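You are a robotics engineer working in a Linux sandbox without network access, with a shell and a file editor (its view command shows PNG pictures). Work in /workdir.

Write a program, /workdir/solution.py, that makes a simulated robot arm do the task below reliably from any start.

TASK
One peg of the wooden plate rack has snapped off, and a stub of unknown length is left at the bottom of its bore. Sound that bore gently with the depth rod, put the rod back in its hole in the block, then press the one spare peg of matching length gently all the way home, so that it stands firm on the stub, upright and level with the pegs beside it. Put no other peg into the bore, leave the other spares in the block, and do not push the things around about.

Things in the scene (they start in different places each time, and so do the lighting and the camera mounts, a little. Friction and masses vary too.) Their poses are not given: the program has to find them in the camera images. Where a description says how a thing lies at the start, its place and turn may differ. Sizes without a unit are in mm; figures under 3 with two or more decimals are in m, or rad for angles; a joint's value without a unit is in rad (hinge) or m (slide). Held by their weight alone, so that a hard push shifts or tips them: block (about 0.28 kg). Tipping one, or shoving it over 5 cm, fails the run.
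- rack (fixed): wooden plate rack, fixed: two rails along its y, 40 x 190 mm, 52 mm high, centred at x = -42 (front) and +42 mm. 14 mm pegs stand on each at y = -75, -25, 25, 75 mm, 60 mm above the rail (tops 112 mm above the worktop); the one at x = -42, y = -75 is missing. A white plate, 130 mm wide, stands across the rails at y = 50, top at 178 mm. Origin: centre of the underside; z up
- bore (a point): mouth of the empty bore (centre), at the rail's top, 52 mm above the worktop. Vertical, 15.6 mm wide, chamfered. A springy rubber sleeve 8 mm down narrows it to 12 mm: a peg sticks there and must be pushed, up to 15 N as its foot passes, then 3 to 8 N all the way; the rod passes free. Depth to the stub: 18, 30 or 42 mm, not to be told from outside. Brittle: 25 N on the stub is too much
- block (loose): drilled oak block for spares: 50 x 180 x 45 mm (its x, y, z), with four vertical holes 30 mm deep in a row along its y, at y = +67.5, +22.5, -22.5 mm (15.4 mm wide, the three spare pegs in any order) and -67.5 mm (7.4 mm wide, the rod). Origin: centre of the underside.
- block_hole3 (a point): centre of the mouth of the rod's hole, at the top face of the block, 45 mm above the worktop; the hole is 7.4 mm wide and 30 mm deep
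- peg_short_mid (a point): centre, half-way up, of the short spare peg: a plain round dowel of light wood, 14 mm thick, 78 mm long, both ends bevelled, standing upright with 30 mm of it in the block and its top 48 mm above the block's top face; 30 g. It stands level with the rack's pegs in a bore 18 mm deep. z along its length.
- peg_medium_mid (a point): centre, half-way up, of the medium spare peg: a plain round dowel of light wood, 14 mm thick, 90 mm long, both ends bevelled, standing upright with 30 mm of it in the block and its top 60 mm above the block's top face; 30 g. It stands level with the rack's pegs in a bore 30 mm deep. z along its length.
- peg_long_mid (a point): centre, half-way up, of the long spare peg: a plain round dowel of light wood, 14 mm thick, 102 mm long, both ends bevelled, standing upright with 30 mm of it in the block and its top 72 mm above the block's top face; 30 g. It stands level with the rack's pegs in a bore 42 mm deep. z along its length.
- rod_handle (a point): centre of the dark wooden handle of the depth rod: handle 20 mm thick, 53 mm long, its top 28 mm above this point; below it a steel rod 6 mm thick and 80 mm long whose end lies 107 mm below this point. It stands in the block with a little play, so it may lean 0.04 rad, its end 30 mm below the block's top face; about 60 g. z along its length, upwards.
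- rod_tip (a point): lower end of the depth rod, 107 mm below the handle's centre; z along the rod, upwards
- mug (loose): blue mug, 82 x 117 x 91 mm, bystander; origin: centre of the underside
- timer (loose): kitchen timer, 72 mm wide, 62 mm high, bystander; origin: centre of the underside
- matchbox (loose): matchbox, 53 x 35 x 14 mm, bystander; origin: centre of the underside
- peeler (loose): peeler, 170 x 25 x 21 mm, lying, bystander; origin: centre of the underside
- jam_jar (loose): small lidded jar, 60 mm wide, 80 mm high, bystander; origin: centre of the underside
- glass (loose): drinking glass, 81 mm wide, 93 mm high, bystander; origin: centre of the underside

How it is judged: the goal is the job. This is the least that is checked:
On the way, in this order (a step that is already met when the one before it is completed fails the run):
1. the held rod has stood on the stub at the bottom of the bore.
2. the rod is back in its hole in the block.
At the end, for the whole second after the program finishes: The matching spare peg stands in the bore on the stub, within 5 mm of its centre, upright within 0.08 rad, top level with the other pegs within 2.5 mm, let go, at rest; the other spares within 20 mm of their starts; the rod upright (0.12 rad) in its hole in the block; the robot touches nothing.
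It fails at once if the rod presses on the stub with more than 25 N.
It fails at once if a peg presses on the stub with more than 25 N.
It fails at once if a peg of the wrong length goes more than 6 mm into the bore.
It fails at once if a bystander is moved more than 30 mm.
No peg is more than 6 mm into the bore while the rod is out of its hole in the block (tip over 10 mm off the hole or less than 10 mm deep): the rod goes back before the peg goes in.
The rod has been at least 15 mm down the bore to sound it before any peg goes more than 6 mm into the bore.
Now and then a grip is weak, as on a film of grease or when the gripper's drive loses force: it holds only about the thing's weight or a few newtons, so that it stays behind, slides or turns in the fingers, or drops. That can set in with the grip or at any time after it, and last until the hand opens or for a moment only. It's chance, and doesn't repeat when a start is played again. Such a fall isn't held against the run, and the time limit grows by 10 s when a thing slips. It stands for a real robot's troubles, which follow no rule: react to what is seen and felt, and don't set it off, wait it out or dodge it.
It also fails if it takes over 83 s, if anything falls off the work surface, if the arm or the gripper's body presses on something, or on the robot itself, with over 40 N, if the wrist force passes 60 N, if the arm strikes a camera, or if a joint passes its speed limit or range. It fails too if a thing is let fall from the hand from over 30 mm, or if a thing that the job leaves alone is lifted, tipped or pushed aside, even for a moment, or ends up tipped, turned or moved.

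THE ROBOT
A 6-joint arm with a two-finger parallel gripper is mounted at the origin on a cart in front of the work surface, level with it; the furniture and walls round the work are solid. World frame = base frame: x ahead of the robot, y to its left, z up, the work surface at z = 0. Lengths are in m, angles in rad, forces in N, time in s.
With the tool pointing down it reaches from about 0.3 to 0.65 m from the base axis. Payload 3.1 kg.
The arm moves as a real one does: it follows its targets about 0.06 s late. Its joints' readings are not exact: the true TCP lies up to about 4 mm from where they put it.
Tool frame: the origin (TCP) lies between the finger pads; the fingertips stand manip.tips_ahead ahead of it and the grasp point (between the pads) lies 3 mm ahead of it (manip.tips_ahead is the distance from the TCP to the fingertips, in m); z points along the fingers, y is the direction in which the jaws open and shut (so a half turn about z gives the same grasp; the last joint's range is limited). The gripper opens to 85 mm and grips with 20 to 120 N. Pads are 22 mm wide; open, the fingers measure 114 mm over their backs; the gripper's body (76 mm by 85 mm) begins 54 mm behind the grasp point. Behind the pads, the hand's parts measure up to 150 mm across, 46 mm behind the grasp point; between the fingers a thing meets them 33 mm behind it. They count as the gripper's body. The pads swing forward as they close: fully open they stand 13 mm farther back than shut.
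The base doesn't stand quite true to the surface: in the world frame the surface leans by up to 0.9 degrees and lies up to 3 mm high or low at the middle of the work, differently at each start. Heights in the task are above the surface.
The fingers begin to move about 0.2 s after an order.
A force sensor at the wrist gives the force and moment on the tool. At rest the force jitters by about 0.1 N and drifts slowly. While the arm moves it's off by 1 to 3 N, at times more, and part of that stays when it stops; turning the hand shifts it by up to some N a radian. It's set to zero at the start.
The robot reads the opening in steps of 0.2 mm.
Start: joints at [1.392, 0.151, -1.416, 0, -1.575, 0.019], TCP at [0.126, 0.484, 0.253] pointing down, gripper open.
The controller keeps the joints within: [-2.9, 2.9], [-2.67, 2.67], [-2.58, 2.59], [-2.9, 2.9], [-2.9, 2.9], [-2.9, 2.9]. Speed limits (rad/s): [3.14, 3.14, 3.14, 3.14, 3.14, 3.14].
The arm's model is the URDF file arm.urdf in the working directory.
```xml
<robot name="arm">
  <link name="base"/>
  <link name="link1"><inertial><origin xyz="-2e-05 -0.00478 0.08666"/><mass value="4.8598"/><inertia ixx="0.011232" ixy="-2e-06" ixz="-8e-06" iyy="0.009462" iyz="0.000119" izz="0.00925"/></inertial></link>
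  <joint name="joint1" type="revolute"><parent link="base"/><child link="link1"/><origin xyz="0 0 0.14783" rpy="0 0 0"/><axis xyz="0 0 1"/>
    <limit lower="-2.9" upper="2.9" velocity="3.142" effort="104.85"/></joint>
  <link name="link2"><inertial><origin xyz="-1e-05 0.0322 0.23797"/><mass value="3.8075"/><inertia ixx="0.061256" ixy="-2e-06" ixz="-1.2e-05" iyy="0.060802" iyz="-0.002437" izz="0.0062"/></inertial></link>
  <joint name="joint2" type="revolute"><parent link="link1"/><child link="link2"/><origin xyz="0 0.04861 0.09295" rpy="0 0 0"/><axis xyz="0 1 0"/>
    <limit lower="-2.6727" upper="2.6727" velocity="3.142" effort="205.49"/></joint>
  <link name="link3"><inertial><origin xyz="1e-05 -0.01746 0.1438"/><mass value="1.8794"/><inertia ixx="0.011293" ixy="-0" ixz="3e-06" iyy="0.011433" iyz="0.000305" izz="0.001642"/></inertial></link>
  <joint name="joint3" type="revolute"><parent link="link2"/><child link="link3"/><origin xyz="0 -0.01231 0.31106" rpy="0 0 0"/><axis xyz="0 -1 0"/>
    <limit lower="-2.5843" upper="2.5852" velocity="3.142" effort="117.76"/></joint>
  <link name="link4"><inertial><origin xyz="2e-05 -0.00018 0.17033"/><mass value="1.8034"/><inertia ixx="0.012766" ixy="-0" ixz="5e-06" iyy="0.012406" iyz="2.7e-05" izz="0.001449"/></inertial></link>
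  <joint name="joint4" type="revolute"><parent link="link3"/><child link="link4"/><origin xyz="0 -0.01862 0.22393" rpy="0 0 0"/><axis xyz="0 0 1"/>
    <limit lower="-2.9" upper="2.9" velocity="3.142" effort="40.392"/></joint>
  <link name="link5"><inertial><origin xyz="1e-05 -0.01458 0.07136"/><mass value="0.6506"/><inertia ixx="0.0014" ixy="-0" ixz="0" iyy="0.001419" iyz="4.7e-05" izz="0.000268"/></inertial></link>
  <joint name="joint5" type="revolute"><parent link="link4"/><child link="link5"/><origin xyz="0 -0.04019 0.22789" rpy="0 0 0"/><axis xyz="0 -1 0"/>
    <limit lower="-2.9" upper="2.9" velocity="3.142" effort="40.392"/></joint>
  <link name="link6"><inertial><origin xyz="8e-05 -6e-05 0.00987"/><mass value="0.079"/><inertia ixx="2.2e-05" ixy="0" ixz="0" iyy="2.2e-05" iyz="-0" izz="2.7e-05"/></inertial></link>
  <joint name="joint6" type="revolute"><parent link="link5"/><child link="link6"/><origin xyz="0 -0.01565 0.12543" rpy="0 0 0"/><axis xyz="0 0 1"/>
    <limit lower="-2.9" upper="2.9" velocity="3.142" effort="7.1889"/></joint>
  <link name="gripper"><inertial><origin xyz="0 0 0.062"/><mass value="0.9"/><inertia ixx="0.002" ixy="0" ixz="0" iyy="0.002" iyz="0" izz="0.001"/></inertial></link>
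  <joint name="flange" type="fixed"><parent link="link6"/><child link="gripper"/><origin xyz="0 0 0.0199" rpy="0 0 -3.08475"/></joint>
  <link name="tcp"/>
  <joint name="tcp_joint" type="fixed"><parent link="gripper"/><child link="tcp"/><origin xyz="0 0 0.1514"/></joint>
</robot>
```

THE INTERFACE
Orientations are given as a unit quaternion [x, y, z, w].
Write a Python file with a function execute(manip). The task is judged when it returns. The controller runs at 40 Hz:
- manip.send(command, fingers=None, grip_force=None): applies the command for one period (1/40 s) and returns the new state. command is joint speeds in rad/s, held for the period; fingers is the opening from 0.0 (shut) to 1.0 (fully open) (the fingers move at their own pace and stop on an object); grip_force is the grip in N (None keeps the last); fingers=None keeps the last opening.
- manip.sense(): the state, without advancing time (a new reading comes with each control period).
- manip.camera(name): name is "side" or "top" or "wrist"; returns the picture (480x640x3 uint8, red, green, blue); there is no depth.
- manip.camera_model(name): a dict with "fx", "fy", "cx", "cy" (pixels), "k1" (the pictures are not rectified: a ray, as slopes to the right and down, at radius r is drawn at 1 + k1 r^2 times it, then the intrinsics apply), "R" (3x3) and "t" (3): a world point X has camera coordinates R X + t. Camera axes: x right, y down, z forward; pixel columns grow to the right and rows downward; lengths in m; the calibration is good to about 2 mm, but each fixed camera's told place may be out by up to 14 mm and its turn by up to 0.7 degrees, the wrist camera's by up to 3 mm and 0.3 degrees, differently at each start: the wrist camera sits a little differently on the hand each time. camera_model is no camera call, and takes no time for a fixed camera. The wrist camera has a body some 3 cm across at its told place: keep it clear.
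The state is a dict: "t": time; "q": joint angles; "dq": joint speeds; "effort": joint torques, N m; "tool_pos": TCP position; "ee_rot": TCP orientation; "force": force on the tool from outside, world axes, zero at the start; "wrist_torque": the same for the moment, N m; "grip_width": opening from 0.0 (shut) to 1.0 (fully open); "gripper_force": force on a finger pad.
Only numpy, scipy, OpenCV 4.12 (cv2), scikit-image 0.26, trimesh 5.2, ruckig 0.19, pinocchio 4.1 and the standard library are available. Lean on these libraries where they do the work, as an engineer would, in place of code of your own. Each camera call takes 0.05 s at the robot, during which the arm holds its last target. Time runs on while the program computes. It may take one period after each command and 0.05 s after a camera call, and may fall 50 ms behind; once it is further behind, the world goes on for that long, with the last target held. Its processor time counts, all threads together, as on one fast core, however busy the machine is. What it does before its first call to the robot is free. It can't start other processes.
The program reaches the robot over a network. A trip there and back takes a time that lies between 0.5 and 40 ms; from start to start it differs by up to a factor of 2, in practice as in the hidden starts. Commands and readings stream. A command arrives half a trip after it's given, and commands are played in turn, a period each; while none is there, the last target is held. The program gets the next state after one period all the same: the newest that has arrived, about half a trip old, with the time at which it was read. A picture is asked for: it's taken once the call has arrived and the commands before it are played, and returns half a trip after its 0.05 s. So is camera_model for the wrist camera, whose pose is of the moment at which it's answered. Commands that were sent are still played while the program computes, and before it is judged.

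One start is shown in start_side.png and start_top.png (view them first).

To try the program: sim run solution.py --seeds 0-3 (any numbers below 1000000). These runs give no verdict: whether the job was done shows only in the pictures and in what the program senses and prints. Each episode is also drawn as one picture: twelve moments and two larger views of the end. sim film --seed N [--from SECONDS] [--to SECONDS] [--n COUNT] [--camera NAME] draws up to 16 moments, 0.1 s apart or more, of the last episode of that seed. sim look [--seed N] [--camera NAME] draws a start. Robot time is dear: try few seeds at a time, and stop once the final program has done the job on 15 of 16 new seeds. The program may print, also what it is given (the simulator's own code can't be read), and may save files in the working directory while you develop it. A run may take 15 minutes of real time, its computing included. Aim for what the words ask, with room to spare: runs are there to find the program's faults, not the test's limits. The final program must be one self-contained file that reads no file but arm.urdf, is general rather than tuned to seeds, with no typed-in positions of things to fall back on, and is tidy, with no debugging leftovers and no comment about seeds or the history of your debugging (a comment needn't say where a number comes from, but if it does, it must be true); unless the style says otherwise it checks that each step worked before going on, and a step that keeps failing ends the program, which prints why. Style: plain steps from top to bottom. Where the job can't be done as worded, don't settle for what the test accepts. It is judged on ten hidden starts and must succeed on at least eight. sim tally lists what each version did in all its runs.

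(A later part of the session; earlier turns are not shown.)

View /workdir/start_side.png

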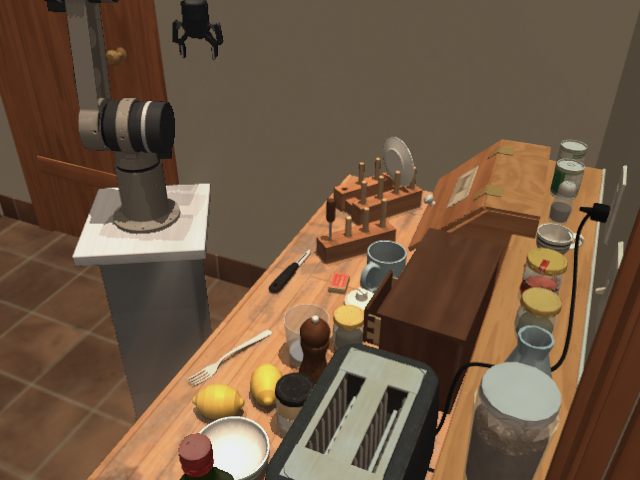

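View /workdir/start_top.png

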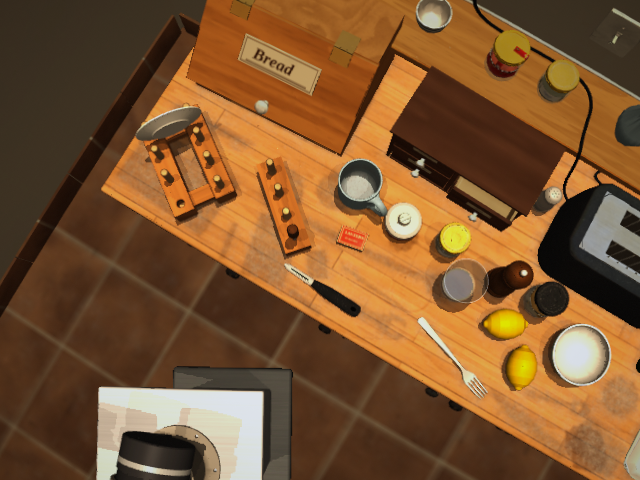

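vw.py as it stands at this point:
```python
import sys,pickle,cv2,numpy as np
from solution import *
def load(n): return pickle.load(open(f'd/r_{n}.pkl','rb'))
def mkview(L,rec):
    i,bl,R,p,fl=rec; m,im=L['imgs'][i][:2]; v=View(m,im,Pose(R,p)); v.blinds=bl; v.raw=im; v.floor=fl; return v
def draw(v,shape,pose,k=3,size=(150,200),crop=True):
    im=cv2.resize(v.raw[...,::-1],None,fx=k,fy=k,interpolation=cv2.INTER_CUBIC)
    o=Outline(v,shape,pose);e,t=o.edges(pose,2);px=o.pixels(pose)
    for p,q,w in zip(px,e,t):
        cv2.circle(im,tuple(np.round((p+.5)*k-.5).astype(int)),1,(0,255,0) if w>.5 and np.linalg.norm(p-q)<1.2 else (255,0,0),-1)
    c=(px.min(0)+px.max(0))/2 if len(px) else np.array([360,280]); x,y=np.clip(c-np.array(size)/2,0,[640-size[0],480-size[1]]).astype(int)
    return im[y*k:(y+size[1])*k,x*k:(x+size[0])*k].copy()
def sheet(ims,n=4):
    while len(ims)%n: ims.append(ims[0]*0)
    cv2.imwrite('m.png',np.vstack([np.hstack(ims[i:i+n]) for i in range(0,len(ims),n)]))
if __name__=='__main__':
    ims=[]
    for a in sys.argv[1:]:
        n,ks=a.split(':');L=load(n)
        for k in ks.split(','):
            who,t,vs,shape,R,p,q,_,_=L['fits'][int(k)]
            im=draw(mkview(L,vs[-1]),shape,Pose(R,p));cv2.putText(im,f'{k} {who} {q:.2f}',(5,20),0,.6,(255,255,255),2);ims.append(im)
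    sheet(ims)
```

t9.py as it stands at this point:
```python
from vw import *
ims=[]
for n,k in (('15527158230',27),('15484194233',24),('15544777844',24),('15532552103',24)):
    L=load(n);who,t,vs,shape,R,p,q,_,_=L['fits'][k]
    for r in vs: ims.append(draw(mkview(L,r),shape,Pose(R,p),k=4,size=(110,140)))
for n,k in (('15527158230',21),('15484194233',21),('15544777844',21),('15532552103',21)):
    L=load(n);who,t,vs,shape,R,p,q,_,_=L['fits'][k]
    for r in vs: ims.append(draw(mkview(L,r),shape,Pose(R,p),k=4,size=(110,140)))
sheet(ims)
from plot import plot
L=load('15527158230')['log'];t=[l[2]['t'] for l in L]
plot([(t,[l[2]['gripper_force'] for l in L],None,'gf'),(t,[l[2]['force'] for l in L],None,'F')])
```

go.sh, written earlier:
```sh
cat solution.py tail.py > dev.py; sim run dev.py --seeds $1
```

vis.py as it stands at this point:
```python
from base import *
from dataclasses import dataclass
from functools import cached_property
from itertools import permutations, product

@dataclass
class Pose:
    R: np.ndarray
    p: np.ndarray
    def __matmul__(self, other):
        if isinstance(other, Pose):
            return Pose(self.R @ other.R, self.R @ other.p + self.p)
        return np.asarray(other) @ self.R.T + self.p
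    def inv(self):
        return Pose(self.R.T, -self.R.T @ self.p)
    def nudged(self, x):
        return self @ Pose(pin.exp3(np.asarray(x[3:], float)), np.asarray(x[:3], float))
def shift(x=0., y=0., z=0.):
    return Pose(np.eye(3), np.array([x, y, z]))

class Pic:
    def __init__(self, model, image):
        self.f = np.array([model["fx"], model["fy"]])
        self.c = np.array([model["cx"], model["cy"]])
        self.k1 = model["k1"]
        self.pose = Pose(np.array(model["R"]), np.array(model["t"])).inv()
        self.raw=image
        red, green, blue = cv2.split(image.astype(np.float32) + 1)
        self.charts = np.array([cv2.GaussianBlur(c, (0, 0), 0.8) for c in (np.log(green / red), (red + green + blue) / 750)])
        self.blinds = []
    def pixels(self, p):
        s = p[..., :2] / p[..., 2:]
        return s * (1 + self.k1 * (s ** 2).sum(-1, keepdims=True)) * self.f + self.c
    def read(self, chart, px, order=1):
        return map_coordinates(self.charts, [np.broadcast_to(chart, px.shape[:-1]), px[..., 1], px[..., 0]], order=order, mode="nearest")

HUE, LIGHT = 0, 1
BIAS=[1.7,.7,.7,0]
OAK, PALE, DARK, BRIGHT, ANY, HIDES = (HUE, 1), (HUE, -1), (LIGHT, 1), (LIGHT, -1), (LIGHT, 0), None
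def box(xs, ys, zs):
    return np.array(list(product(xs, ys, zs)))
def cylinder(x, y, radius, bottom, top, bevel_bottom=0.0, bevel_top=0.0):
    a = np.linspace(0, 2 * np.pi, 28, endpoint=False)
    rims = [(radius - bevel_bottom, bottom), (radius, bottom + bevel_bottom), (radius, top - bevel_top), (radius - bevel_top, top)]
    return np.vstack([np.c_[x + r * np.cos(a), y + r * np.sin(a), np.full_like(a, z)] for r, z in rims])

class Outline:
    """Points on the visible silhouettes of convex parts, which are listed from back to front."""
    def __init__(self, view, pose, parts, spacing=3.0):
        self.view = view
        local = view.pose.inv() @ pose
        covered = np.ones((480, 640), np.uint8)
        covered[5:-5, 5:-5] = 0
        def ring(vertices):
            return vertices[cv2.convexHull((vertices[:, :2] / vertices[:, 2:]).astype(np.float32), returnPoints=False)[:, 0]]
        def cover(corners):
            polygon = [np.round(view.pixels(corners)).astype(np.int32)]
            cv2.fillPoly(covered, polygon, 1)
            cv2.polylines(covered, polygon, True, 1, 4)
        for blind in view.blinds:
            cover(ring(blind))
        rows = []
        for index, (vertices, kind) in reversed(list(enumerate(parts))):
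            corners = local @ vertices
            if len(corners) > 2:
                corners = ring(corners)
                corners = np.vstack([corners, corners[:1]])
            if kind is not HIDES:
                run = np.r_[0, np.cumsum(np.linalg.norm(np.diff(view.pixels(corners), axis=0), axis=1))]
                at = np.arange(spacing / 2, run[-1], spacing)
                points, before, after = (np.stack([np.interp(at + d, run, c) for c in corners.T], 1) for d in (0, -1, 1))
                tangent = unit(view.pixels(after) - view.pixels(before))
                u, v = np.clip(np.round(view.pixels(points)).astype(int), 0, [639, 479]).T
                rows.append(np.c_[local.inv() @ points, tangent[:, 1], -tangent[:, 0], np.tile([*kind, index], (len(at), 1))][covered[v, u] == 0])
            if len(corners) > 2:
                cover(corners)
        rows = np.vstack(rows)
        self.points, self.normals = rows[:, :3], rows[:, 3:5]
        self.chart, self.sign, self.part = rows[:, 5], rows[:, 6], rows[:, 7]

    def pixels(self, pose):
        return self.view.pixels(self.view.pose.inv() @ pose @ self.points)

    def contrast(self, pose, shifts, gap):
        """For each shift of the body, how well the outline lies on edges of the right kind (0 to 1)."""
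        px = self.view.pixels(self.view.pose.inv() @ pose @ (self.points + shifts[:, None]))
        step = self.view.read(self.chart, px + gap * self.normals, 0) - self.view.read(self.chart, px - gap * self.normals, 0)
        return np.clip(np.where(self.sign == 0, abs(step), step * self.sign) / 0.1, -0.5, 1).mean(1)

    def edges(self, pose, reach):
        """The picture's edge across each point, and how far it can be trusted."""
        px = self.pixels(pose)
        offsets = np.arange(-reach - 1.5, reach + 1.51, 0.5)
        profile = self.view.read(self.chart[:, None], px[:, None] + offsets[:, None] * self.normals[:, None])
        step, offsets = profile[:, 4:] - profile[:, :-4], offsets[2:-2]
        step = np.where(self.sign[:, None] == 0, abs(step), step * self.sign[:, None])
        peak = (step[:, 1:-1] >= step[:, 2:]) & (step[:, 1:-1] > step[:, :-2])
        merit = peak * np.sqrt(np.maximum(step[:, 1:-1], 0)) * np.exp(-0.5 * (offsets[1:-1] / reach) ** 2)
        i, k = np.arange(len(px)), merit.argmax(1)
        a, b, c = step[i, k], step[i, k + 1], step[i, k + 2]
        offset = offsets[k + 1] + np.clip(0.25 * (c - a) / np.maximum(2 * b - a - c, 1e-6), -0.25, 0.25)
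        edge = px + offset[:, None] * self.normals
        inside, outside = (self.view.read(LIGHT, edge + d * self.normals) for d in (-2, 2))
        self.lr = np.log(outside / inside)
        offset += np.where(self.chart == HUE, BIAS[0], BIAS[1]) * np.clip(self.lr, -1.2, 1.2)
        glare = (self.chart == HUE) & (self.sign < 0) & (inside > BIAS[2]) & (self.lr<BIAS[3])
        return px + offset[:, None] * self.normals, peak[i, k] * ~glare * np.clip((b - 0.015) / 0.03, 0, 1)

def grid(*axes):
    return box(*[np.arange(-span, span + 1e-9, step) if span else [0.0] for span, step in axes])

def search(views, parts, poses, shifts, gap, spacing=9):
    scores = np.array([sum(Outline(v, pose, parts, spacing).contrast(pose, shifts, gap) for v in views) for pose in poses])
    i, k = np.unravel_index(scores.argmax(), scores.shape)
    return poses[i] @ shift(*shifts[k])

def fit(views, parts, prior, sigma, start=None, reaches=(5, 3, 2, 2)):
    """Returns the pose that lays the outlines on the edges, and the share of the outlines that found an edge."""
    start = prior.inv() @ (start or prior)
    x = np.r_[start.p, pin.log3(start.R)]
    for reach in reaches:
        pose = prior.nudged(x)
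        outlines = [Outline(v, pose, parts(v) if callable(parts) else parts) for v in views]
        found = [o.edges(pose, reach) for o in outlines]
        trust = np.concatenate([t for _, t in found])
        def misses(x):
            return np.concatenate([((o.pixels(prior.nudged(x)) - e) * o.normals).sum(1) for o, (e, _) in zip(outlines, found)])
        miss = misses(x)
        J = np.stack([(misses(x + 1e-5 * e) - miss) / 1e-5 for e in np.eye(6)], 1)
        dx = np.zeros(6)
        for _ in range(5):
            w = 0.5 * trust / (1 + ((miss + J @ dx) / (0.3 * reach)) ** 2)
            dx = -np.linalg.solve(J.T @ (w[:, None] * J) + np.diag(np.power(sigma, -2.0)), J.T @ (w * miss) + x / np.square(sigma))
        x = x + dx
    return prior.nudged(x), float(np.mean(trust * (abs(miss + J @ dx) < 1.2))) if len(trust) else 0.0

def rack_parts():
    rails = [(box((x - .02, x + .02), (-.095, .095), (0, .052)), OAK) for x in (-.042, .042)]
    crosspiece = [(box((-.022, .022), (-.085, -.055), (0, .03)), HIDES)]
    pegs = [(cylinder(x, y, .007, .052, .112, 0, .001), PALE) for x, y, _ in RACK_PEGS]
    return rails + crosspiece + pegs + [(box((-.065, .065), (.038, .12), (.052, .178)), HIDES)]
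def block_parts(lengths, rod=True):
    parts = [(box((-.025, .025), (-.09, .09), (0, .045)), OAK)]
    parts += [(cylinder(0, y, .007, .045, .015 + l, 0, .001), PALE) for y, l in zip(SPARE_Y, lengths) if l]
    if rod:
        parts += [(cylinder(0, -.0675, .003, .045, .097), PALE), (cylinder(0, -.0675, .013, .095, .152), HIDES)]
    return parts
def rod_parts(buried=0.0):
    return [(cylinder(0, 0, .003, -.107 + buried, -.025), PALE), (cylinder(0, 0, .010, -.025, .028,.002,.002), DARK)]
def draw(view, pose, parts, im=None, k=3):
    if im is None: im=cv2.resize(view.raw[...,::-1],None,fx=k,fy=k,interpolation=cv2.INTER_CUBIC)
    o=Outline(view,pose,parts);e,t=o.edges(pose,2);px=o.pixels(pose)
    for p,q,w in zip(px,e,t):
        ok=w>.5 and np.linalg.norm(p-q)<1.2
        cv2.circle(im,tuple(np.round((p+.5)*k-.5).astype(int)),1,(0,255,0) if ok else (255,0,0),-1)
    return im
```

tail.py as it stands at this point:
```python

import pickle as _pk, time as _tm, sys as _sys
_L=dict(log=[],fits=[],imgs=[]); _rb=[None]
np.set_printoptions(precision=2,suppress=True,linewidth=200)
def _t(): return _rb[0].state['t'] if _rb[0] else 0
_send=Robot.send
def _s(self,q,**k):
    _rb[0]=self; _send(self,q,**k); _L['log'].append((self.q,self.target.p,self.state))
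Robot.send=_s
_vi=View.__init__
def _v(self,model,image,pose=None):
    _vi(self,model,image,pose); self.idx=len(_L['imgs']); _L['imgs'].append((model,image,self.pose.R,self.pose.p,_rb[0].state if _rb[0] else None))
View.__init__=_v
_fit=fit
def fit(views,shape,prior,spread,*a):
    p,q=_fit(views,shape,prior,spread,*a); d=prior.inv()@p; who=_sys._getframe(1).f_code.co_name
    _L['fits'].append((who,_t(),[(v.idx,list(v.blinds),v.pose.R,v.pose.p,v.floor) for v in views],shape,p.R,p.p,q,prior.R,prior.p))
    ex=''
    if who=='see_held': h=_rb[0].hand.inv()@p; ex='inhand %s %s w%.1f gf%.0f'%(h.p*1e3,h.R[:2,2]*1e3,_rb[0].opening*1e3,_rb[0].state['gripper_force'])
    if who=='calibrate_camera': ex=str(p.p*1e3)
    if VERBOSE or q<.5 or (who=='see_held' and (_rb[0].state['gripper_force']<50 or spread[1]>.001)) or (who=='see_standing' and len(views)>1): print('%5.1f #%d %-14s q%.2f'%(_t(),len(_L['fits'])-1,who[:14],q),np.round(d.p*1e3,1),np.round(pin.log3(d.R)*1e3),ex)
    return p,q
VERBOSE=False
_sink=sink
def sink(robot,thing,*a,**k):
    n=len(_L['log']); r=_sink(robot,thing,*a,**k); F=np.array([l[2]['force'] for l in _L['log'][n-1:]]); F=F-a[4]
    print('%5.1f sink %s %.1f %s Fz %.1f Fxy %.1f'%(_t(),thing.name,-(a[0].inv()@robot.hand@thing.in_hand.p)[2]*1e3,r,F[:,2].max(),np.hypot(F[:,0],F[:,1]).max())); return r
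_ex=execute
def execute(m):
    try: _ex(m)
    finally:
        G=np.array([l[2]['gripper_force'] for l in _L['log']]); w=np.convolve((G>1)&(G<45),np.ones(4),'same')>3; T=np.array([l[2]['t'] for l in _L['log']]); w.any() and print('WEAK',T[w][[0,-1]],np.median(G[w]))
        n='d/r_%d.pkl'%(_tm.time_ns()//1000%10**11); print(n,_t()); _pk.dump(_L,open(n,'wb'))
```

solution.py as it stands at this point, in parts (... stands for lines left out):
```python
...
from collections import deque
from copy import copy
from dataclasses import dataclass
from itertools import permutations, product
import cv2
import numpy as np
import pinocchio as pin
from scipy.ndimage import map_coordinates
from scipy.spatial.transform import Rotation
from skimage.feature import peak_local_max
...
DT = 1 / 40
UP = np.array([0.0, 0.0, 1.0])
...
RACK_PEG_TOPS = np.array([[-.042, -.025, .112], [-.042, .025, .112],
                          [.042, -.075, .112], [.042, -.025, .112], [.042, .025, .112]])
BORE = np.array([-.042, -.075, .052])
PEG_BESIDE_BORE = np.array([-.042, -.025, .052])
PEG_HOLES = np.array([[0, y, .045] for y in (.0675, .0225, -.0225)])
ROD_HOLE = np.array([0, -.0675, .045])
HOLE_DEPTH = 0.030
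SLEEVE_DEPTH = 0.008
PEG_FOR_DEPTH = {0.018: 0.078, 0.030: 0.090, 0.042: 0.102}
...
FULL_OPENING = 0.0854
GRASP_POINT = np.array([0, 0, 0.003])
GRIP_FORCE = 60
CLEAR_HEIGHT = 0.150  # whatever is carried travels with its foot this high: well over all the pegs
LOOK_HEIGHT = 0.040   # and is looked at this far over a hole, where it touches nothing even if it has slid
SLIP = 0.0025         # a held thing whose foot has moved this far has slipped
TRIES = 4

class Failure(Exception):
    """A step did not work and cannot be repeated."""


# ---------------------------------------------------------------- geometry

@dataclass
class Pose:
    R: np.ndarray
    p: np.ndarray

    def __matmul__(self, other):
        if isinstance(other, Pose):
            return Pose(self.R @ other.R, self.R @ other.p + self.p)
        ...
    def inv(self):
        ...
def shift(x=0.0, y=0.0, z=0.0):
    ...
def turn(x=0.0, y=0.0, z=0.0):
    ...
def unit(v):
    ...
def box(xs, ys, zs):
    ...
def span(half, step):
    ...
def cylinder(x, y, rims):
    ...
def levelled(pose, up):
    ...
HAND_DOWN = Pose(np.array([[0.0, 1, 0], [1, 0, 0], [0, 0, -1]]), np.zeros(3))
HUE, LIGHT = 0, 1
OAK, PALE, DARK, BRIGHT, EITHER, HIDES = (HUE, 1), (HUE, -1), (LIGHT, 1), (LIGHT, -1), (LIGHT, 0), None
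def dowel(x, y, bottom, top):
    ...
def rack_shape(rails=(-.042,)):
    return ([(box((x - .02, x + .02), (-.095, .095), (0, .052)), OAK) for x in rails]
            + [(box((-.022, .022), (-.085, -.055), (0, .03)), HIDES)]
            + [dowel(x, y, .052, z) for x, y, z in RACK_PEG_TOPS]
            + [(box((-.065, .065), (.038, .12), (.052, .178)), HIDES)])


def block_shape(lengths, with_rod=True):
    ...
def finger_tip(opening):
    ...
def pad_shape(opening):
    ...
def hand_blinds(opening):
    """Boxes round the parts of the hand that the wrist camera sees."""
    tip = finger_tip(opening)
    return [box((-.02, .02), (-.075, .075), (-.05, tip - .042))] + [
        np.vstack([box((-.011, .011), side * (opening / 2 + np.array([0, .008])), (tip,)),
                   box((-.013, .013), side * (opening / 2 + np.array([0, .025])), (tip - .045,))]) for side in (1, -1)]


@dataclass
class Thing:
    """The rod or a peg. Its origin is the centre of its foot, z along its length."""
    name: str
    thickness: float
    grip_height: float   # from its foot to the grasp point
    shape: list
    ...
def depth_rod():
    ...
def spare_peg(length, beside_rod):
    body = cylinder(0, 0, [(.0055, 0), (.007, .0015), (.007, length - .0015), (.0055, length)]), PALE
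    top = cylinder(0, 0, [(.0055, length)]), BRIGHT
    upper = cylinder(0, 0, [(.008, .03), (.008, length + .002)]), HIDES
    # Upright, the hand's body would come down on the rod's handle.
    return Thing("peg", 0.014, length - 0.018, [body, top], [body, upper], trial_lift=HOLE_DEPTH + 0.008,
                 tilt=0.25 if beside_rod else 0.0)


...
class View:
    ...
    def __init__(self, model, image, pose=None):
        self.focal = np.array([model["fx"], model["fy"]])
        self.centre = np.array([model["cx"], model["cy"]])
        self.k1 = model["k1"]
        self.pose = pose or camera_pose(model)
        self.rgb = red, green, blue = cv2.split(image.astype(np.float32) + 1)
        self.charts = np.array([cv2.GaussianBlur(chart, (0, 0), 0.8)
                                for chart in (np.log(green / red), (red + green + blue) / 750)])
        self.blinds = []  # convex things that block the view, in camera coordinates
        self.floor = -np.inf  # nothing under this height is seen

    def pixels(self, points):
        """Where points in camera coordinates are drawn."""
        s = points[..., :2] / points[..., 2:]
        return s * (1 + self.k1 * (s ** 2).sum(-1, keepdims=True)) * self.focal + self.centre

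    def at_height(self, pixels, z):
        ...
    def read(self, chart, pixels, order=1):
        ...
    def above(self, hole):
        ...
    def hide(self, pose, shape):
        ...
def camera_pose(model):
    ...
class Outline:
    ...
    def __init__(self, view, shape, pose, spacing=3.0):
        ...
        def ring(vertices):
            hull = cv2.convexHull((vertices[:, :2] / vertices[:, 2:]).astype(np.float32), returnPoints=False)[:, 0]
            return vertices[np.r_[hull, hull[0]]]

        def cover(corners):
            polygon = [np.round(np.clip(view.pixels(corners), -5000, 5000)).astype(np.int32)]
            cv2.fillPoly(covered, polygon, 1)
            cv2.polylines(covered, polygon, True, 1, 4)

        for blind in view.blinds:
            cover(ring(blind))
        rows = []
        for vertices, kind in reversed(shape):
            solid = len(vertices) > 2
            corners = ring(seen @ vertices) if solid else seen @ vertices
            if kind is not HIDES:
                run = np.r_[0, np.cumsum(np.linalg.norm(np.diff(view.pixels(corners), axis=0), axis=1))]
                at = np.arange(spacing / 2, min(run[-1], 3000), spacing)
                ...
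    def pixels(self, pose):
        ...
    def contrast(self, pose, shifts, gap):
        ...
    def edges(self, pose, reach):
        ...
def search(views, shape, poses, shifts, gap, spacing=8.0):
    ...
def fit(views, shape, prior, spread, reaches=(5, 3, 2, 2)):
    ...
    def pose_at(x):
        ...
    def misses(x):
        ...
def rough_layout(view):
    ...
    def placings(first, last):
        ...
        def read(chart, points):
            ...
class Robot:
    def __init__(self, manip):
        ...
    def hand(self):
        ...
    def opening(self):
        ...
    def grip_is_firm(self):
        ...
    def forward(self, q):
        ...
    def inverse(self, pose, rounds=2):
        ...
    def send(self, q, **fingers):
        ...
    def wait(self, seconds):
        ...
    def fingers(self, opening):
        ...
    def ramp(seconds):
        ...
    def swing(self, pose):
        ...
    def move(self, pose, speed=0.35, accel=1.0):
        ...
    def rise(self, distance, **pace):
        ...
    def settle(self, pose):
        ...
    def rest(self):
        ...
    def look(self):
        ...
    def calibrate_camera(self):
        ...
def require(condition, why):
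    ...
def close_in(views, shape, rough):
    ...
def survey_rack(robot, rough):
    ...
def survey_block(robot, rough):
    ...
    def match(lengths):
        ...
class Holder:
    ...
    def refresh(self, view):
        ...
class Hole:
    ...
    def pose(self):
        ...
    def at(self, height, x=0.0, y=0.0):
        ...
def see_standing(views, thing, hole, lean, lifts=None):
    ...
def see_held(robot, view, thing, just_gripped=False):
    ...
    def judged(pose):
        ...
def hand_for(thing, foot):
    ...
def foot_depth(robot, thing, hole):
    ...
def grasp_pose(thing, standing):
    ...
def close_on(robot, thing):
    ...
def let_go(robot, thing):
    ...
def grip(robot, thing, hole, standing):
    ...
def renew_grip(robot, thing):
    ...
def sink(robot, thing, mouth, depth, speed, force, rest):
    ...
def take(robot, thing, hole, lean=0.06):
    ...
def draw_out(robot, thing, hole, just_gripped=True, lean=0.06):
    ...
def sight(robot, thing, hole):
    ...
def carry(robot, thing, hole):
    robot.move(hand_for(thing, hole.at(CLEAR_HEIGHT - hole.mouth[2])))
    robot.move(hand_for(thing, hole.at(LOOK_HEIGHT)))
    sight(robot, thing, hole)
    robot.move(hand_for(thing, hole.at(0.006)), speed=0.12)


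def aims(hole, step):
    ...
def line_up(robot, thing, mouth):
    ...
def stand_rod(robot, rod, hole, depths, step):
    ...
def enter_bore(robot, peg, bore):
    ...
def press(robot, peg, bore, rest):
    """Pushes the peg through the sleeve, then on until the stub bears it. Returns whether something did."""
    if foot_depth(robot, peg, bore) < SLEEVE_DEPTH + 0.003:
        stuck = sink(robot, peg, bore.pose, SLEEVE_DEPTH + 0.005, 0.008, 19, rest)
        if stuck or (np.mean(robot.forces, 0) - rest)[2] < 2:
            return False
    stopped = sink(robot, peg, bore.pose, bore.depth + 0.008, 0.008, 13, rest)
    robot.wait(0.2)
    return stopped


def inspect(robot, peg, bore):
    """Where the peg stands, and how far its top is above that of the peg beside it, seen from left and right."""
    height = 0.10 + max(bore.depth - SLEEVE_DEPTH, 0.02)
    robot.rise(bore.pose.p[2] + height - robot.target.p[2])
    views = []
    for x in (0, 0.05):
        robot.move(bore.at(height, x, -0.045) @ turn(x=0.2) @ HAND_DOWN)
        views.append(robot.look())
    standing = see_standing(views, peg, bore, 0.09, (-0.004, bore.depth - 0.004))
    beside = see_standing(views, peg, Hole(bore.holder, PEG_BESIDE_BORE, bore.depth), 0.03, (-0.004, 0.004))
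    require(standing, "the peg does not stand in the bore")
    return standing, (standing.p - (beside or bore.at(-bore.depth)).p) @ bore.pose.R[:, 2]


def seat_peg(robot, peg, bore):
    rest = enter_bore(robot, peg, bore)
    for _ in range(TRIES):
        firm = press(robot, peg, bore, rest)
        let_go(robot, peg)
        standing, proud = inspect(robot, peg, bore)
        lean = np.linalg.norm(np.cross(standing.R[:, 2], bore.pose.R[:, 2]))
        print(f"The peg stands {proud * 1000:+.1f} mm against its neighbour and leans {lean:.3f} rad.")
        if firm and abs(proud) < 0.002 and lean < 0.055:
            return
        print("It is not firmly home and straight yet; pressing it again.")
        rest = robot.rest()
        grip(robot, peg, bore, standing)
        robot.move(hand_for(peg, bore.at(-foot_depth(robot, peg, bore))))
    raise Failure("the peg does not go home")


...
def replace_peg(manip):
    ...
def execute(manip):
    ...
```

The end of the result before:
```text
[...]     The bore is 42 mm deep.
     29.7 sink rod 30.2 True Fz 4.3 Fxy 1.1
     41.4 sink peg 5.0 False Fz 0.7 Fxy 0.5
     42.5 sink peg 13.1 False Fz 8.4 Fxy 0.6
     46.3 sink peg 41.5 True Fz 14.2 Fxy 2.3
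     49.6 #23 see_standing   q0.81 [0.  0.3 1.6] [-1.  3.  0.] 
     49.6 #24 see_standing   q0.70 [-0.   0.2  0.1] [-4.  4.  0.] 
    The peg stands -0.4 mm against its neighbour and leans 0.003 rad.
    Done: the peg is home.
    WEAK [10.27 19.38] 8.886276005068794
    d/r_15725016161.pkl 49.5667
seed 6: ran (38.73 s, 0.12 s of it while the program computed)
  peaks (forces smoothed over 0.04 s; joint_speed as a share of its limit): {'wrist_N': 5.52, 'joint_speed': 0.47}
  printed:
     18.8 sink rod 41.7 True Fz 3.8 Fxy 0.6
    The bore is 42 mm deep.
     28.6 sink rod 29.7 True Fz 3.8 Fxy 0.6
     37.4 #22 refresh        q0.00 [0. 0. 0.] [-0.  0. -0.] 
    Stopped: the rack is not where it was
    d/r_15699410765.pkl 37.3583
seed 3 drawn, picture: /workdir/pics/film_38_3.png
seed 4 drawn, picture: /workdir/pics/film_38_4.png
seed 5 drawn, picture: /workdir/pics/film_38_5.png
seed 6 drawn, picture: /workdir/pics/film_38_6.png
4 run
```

```bash
cd /workdir; cat > t9.py <<'E'
from vw import *
L=load('15699410765')
ims=[]
for k in (19,20,21,22):
    who,t,vs,shape,R,p,q,_,_=L['fits'][k];v=mkview(L,vs[0]);print(who,q,len(Outline(v,shape,Pose(R,p)).points),[b[:,2].min().round(3) for b in v.blinds])
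    ims.append(draw(v,shape,Pose(R,p),k=1,size=(640,480)))
sheet(ims,2)
E
python t9.py
```

View /workdir/m.png

```text
see_standing 0.793035190399379 73 [np.float64(0.082), np.float64(0.109), np.float64(0.109)]
see_held 1.0 43 [np.float64(0.082), np.float64(0.11), np.float64(0.11)]
see_held 0.5570096572240194 42 [np.float64(0.082), np.float64(0.11), np.float64(0.11)]
refresh 0.0 7 [np.float64(0.082), np.float64(0.11), np.float64(0.11), np.float64(0.12), np.float64(0.12)]
```

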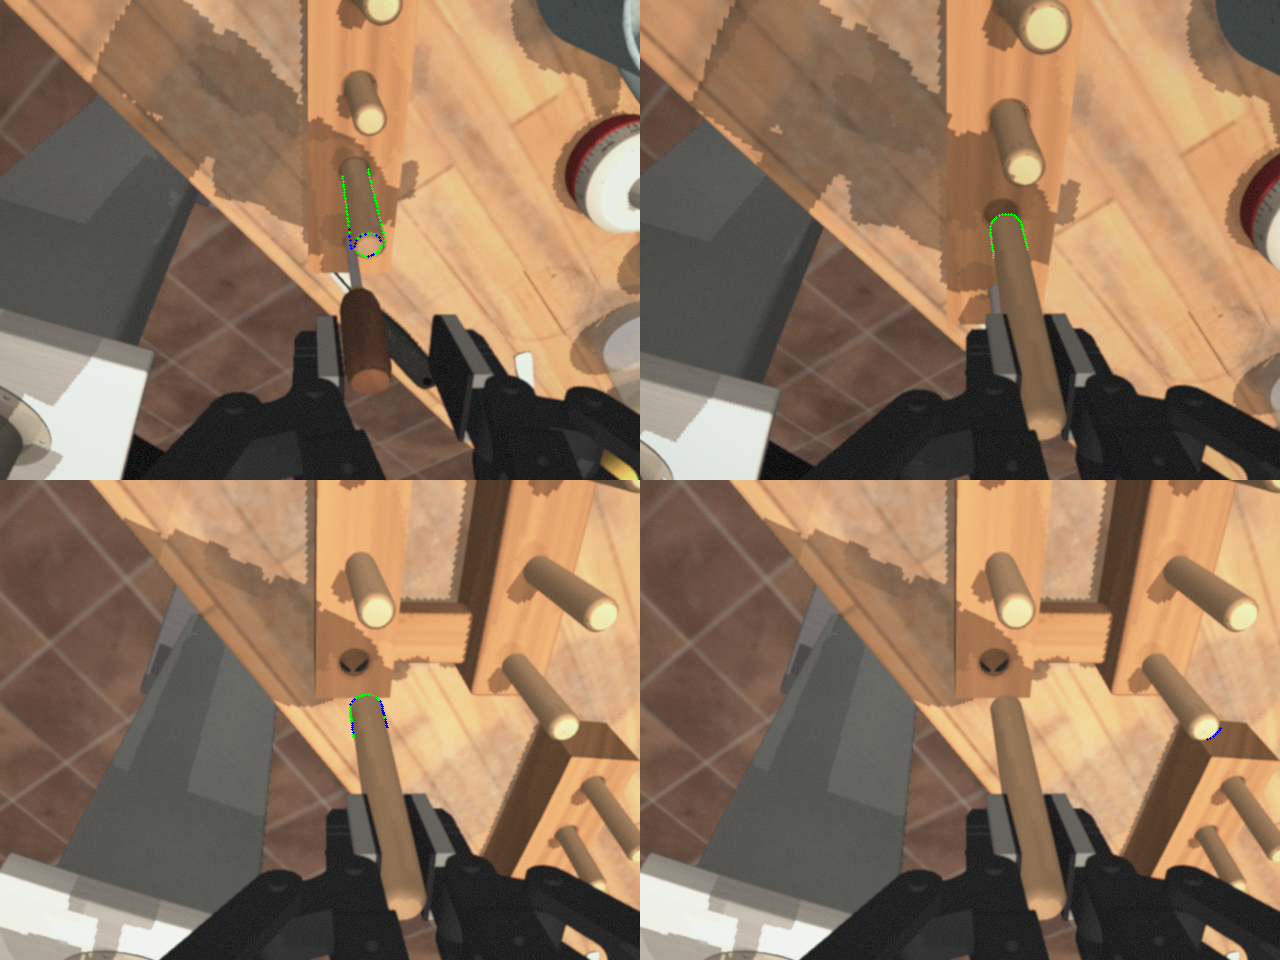

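```bash
cd /workdir; python - <<'E'
s=open('solution.py').read()
def rep(a,b):
    global s
    assert s.count(a)==1,a
    s=s.replace(a,b)
rep('''        s = points[..., :2] / points[..., 2:]
        return s * (1 + self.k1 * (s ** 2).sum(-1, keepdims=True)) * self.focal + self.centre''','''        s = points[..., :2] / np.maximum(points[..., 2:], 0.01)
        return s * (1 + self.k1 * np.minimum((s ** 2).sum(-1, keepdims=True), 1)) * self.focal + self.centre''')
rep('''            hull = cv2.convexHull((vertices[:, :2] / vertices[:, 2:]).astype(np.float32), returnPoints=False)[:, 0]''','''            slopes = vertices[:, :2] / np.maximum(vertices[:, 2:], 0.01)
            hull = cv2.convexHull(slopes.astype(np.float32), returnPoints=False)[:, 0]''')
rep("np.round(np.clip(view.pixels(corners), -5000, 5000))","np.round(view.pixels(corners))")
rep("min(run[-1], 3000)","run[-1]")
rep("box((-.065, .065), (.038, .12), (.052, .178))","box((-.065, .065), (.038, .095), (.052, .15))")
a=s.index("    return [box((-.02, .02), (-.075");b=s.index("@dataclass\nclass Thing")
s=s[:a]+'''    blinds = []
    for side in (1, -1):
        pad, finger, knuckle = (side * (opening / 2 + np.array(ys)) for ys in ((0, .008), (0, .025), (.004, .05)))
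        blinds += [np.vstack([box((-.011, .011), pad, (tip,)), box((-.013, .013), finger, (tip - .045,))]),
                   box((-.02, .02), knuckle, (-.05, tip - .042))]
    return blinds


'''+s[b:]
rep('''    upper = cylinder(0, 0, [(.008, .03), (.008, length + .002)]), HIDES
''','''    cap = cylinder(0, 0, [(.007, length - .01), (.007, length - .0015), (.0055, length)]), EITHER
    middle = cylinder(0, 0, [(.008, .03), (.008, length - .009)]), HIDES
''')
rep("[body, upper], trial_lift","[body, cap, middle], trial_lift")
rep("robot.move(hand_for(thing, hole.at(LOOK_HEIGHT)))","# A leaning hand looks at a slant: it stands further along, so as to see the foot against the wood.\n    robot.move(hand_for(thing, hole.at(LOOK_HEIGHT, y=1.5 * thing.tilt * LOOK_HEIGHT)))")
rep('''    if foot_depth(robot, peg, bore) < SLEEVE_DEPTH + 0.003:
        stuck = sink(robot, peg, bore.pose, SLEEVE_DEPTH + 0.005, 0.008, 19, rest)
        if stuck or (np.mean(robot.forces, 0) - rest)[2] < 2:
            return False
    stopped''','''    for _ in range(2):
        if foot_depth(robot, peg, bore) > SLEEVE_DEPTH + 0.003:
            break
        stuck = sink(robot, peg, bore.pose, SLEEVE_DEPTH + 0.005, 0.008, 19, rest)
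        dragging = (np.mean(robot.forces, 0) - rest)[2] > 2
        slipped = see_held(robot, robot.look().above(bore.pose), peg)
        if stuck or not dragging or not robot.grip_is_firm or (slipped or 0) > SLIP:
            print("The peg did not pass the sleeve cleanly; gripping it again.")
            renew_grip(robot, peg)
    stopped''')
rep("def inspect(robot, peg, bore):","def inspect(robot, peg, bore, lean):")
rep("peg, bore, 0.09, (","peg, bore, lean, (")
rep("inspect(robot, peg, bore)\n","inspect(robot, peg, bore, 0.09 if firm else 0.15)\n")
rep("    height = 0.10 + max(bore.depth - SLEEVE_DEPTH, 0.02)\n","    height = 0.135\n")
open('solution.py','w').write(s)
t=open('tail.py').read()
t=t.replace("    _rb[0]=self; _send","    if SQUEEZE and not k and len(_L['log'])>5 and all(1<l[2]['gripper_force']<45 for l in _L['log'][-3:]) and _o[0]==0: k=dict(grip_force=120)\n    _o[0]=k.get('fingers',_o[0])\n    _rb[0]=self; _send").replace("_send=Robot.send","_send=Robot.send;SQUEEZE=True;_o=[1]").replace("np.median(G[w]))","G[w][:20:2])").replace("or spread[1]>.001)","or spread[1]>.001 or len(shape)==3 and shape[1][1]==EITHER)")
open('tail.py','w').write(t)
E
sh go.sh 6-11
```

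```text
seed 6: ran (50.5 s, 0.32 s of it while the program computed)
  peaks (forces smoothed over 0.04 s; joint_speed as a share of its limit): {'wrist_N': 13.82, 'joint_speed': 0.47}
  printed:
     18.9 sink rod 41.7 True Fz 4.0 Fxy 0.5
    The bore is 42 mm deep.
     28.8 sink rod 29.9 True Fz 3.9 Fxy 0.5
     34.5 #20 see_held       q0.94 [-0.  -0.2  0.1] [-0. -0. -0.] inhand [21.03 -0.17 84.21] [-249.9     0.79] w12.6 gf58
     37.5 #21 see_held       q0.80 [ 0.  -0.1  0. ] [-1. -0.  0.] inhand [20.94 -0.15 84.23] [-248.55    0.79] w12.6 gf58
     40.2 sink peg 5.2 False Fz 0.3 Fxy 0.6
     41.3 sink peg 13.2 False Fz 8.1 Fxy 0.8
     41.6 #23 see_held       q0.90 [ 0. -0.  0.] [0. 0. 0.] inhand [20.93 -0.15 84.22] [-248.74    0.79] w12.6 gf59
     45.6 sink peg 42.0 True Fz 13.5 Fxy 2.0
     49.0 #24 see_standing   q0.67 [ 0.1  0.6 -1. ] [ 0. -0. -0.] 
     49.0 #25 see_standing   q0.64 [0.  0.1 0.6] [ 2.  3. -0.] 
    The peg stands +0.3 mm against its neighbour and leans 0.000 rad.
    Done: the peg is home.
    d/r_15915695969.pkl 49.0083
seed 7: ran (43.43 s, 0.23 s of it while the program computed)
  peaks (forces smoothed over 0.04 s; joint_speed as a share of its limit): {'wrist_N': 14.38, 'joint_speed': 0.48}
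  printed:
     15.8 sink rod 18.2 True Fz 4.2 Fxy 0.5
    The bore is 18 mm deep.
     25.3 sink rod 30.5 True Fz 4.2 Fxy 0.6
     31.3 #20 see_held       q0.98 [ 0.3  0.2 -0.1] [-3.  0.  0.] inhand [ 0.2   0.15 63.3 ] [1.84 1.34] w12.6 gf58
     34.1 #21 see_held       q0.77 [-0.   0.1 -0.1] [-1. -0.  0.] inhand [ 0.27  0.14 63.36] [2.64 1.34] w12.6 gf58
     36.5 sink peg 5.1 False Fz 0.3 Fxy 0.5
     37.6 sink peg 13.0 False Fz 7.5 Fxy 0.4
     38.0 #23 see_held       q0.72 [-0. -0.  0.] [ 0. -0.  0.] inhand [ 0.25  0.13 63.36] [2.42 1.32] w12.6 gf59
     38.7 sink peg 18.2 True Fz 13.5 Fxy 2.3
     42.0 #24 see_standing   q0.72 [-0.   0.1  1.3] [ 6. -1. -0.] 
     42.0 #25 see_standing   q0.77 [-0.1  0.2 -0.3] [-6.  2. -0.] 
    The peg stands -0.4 mm against its neighbour and leans 0.006 rad.
    Done: the peg is home.
    d/r_15902689379.pkl 41.9583
seed 8: ran (44.7 s, 0.36 s of it while the program computed)
  peaks (forces smoothed over 0.04 s; joint_speed as a share of its limit): {'wrist_N': 13.67, 'joint_speed': 0.48}
  printed:
     16.2 sink rod 17.2 True Fz 3.7 Fxy 0.5
    The bore is 18 mm deep.
     25.8 sink rod 29.2 True Fz 4.2 Fxy 0.7
     32.1 #20 see_held       q0.98 [-0.3  0.1 -0.1] [-4. -1.  0.] inhand [ 0.55  0.02 62.57] [ 1.2  -1.47] w12.6 gf58
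     34.9 #21 see_held       q0.64 [-0. -0. -0.] [-1. -0. -0.] inhand [ 0.52  0.02 62.6 ] [ 2.61 -1.51] w12.6 gf58
     37.6 sink peg 5.1 False Fz 0.5 Fxy 0.5
     38.7 sink peg 13.2 False Fz 7.5 Fxy 0.8
     39.1 #23 see_held       q0.92 [-0.  0. -0.] [-0. -0. -0.] inhand [ 0.52  0.01 62.61] [ 2.79 -1.54] w12.6 gf59
     40.0 sink peg 17.5 True Fz 13.7 Fxy 1.5
     43.2 #24 see_standing   q0.76 [0.1 0.1 1.3] [-9.  9.  0.] 
     43.2 #25 see_standing   q0.63 [0.2 0.1 1.9] [-5.  4. -0.] 
    The peg stands -0.6 mm against its neighbour and leans 0.023 rad.
    Done: the peg is home.
    d/r_15900951151.pkl 43.2
seed 9: ran (56.42 s, 0.41 s of it while the program computed)
  peaks (forces smoothed over 0.04 s; joint_speed as a share of its limit): {'wrist_N': 14.75, 'joint_speed': 0.48}
  printed:
     18.4 sink rod 38.3 True Fz 5.3 Fxy 1.2
    The bore is 42 mm deep.
     27.6 sink rod 26.4 True Fz 5.1 Fxy 1.5
     33.7 #20 see_held       q0.92 [ 0.4  0.1 -0.1] [-4. -1. -0.] inhand [ 0.23 -0.09 87.17] [3.34 2.74] w13.6 gf9
    The peg slipped on its way out of the block; gripping it again.
     36.6 sink peg 30.2 False Fz 1.6 Fxy 0.5
     41.2 #22 see_held       q0.89 [ 0.4  0.2 -0. ] [-0.  1.  0.] inhand [ 0.38 -0.09 87.06] [-0.01  3.75] w12.6 gf58
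     44.0 #23 see_held       q0.65 [-0.  -0.1  0. ] [-1.  0.  0.] inhand [ 0.27 -0.1  87.05] [0.8  3.78] w12.6 gf58
     46.6 sink peg 5.2 False Fz 0.3 Fxy 0.6
     47.7 sink peg 13.1 False Fz 7.6 Fxy 1.6
     48.0 #25 see_held       q0.90 [0. 0. 0.] [-0.  0. -0.] inhand [ 0.28 -0.09 87.04] [1.03 3.83] w12.6 gf59
     51.7 sink peg 41.4 True Fz 14.3 Fxy 2.3
     55.0 #26 see_standing   q0.68 [0.1 0.1 1.5] [11. -2. -0.] 
     55.0 #27 see_standing   q0.61 [ 0.   0.1 -1.2] [-10.   5.   0.] 
    The peg stands +0.6 mm against its neighbour and leans 0.011 rad.
    Done: the peg is home.
    WEAK [ 9.5  36.77] [ 7.61 10.52  8.93  8.66  8.63  8.62  8.65  8.63  8.62  8.6 ]
    d/r_15949139609.pkl 54.9583
seed 10: ran (43.79 s, 0.33 s of it while the program computed)
  peaks (forces smoothed over 0.04 s; joint_speed as a share of its limit): {'wrist_N': 14.28, 'joint_speed': 0.48}
  printed:
     15.9 sink rod 18.2 True Fz 3.9 Fxy 0.6
    The bore is 18 mm deep.
     25.3 sink rod 30.0 True Fz 4.2 Fxy 0.5
     31.4 #20 see_held       q0.89 [ 0.  -0.1 -0. ] [-5. -0.  0.] inhand [ 0.15 -0.27 63.05] [3.41 1.26] w12.6 gf58
     34.2 #21 see_held       q0.81 [-0.  -0.2 -0. ] [-3. -0.  0.] inhand [-0.06 -0.28 63.06] [6.8  1.21] w12.6 gf58
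     36.8 sink peg 5.2 False Fz 0.4 Fxy 0.4
     37.8 sink peg 13.2 False Fz 7.2 Fxy 0.6
     38.2 #23 see_held       q0.93 [ 0.  0. -0.] [-0. -0. -0.] inhand [-0.02 -0.27 63.07] [7.25 1.21] w12.6 gf59
     39.1 sink peg 18.3 True Fz 13.7 Fxy 1.4
     42.3 #24 see_standing   q0.92 [-0.   0.1  0.3] [ 0. -0. -0.] 
     42.3 #25 see_standing   q0.77 [-0.   0.2  1.1] [-5. -0.  0.] 
    The peg stands +1.2 mm against its neighbour and leans 0.000 rad.
    Done: the peg is home.
    d/r_15999036248.pkl 42.3417
seed 11: ran (49.98 s, 0.25 s of it while the program computed)
  peaks (forces smoothed over 0.04 s; joint_speed as a share of its limit): {'wrist_N': 14.18, 'joint_speed': 0.48}
  printed:
     18.7 sink rod 41.2 True Fz 4.2 Fxy 0.6
    The bore is 42 mm deep.
     28.7 sink rod 29.9 True Fz 4.2 Fxy 1.0
     34.3 #20 see_held       q0.73 [-0.2  0.  -0.2] [-5. -1.  0.] inhand [21.14 -0.19 84.78] [-244.23   -0.31] w12.6 gf58
     37.5 #21 see_held       q0.41 [-0.  -0.1 -0.1] [-1. -0. -0.] inhand [21.1  -0.23 84.85] [-243.4    -0.38] w12.6 gf58
     37.5 #22 see_held       q0.38 [-0.  -0.8  0.7] [12. -0. -0.] inhand [ 64.15  -0.14 108.89] [-529.7    -0.89] w12.6 gf58
     39.9 sink peg 5.2 False Fz 1.1 Fxy 1.1
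     41.0 sink peg 13.1 False Fz 7.5 Fxy 2.0
     41.3 #24 see_held       q0.90 [ 0. -0.  0.] [ 1. -0.  0.] inhand [21.1  -0.22 84.83] [-244.05   -0.4 ] w12.6 gf59
     45.1 sink peg 41.4 True Fz 13.6 Fxy 1.8
     48.6 #25 see_standing   q0.69 [0.1 0.  2.6] [ 7. -3.  0.] 
     48.6 #26 see_standing   q0.78 [0.1 0.2 2.6] [ 1.  3. -0.] 
    The peg stands -0.0 mm against its neighbour and leans 0.024 rad.
    Done: the peg is home.
    d/r_16022436955.pkl 48.575
seed 6 drawn, picture: /workdir/pics/film_44_6.png
seed 7 drawn, picture: /workdir/pics/film_44_7.png
seed 8 drawn, picture: /workdir/pics/film_44_8.png
seed 9 drawn, picture: /workdir/pics/film_44_9.png
seed 10 drawn, picture: /workdir/pics/film_44_10.png
seed 11 drawn, picture: /workdir/pics/film_44_11.png
6 run
```

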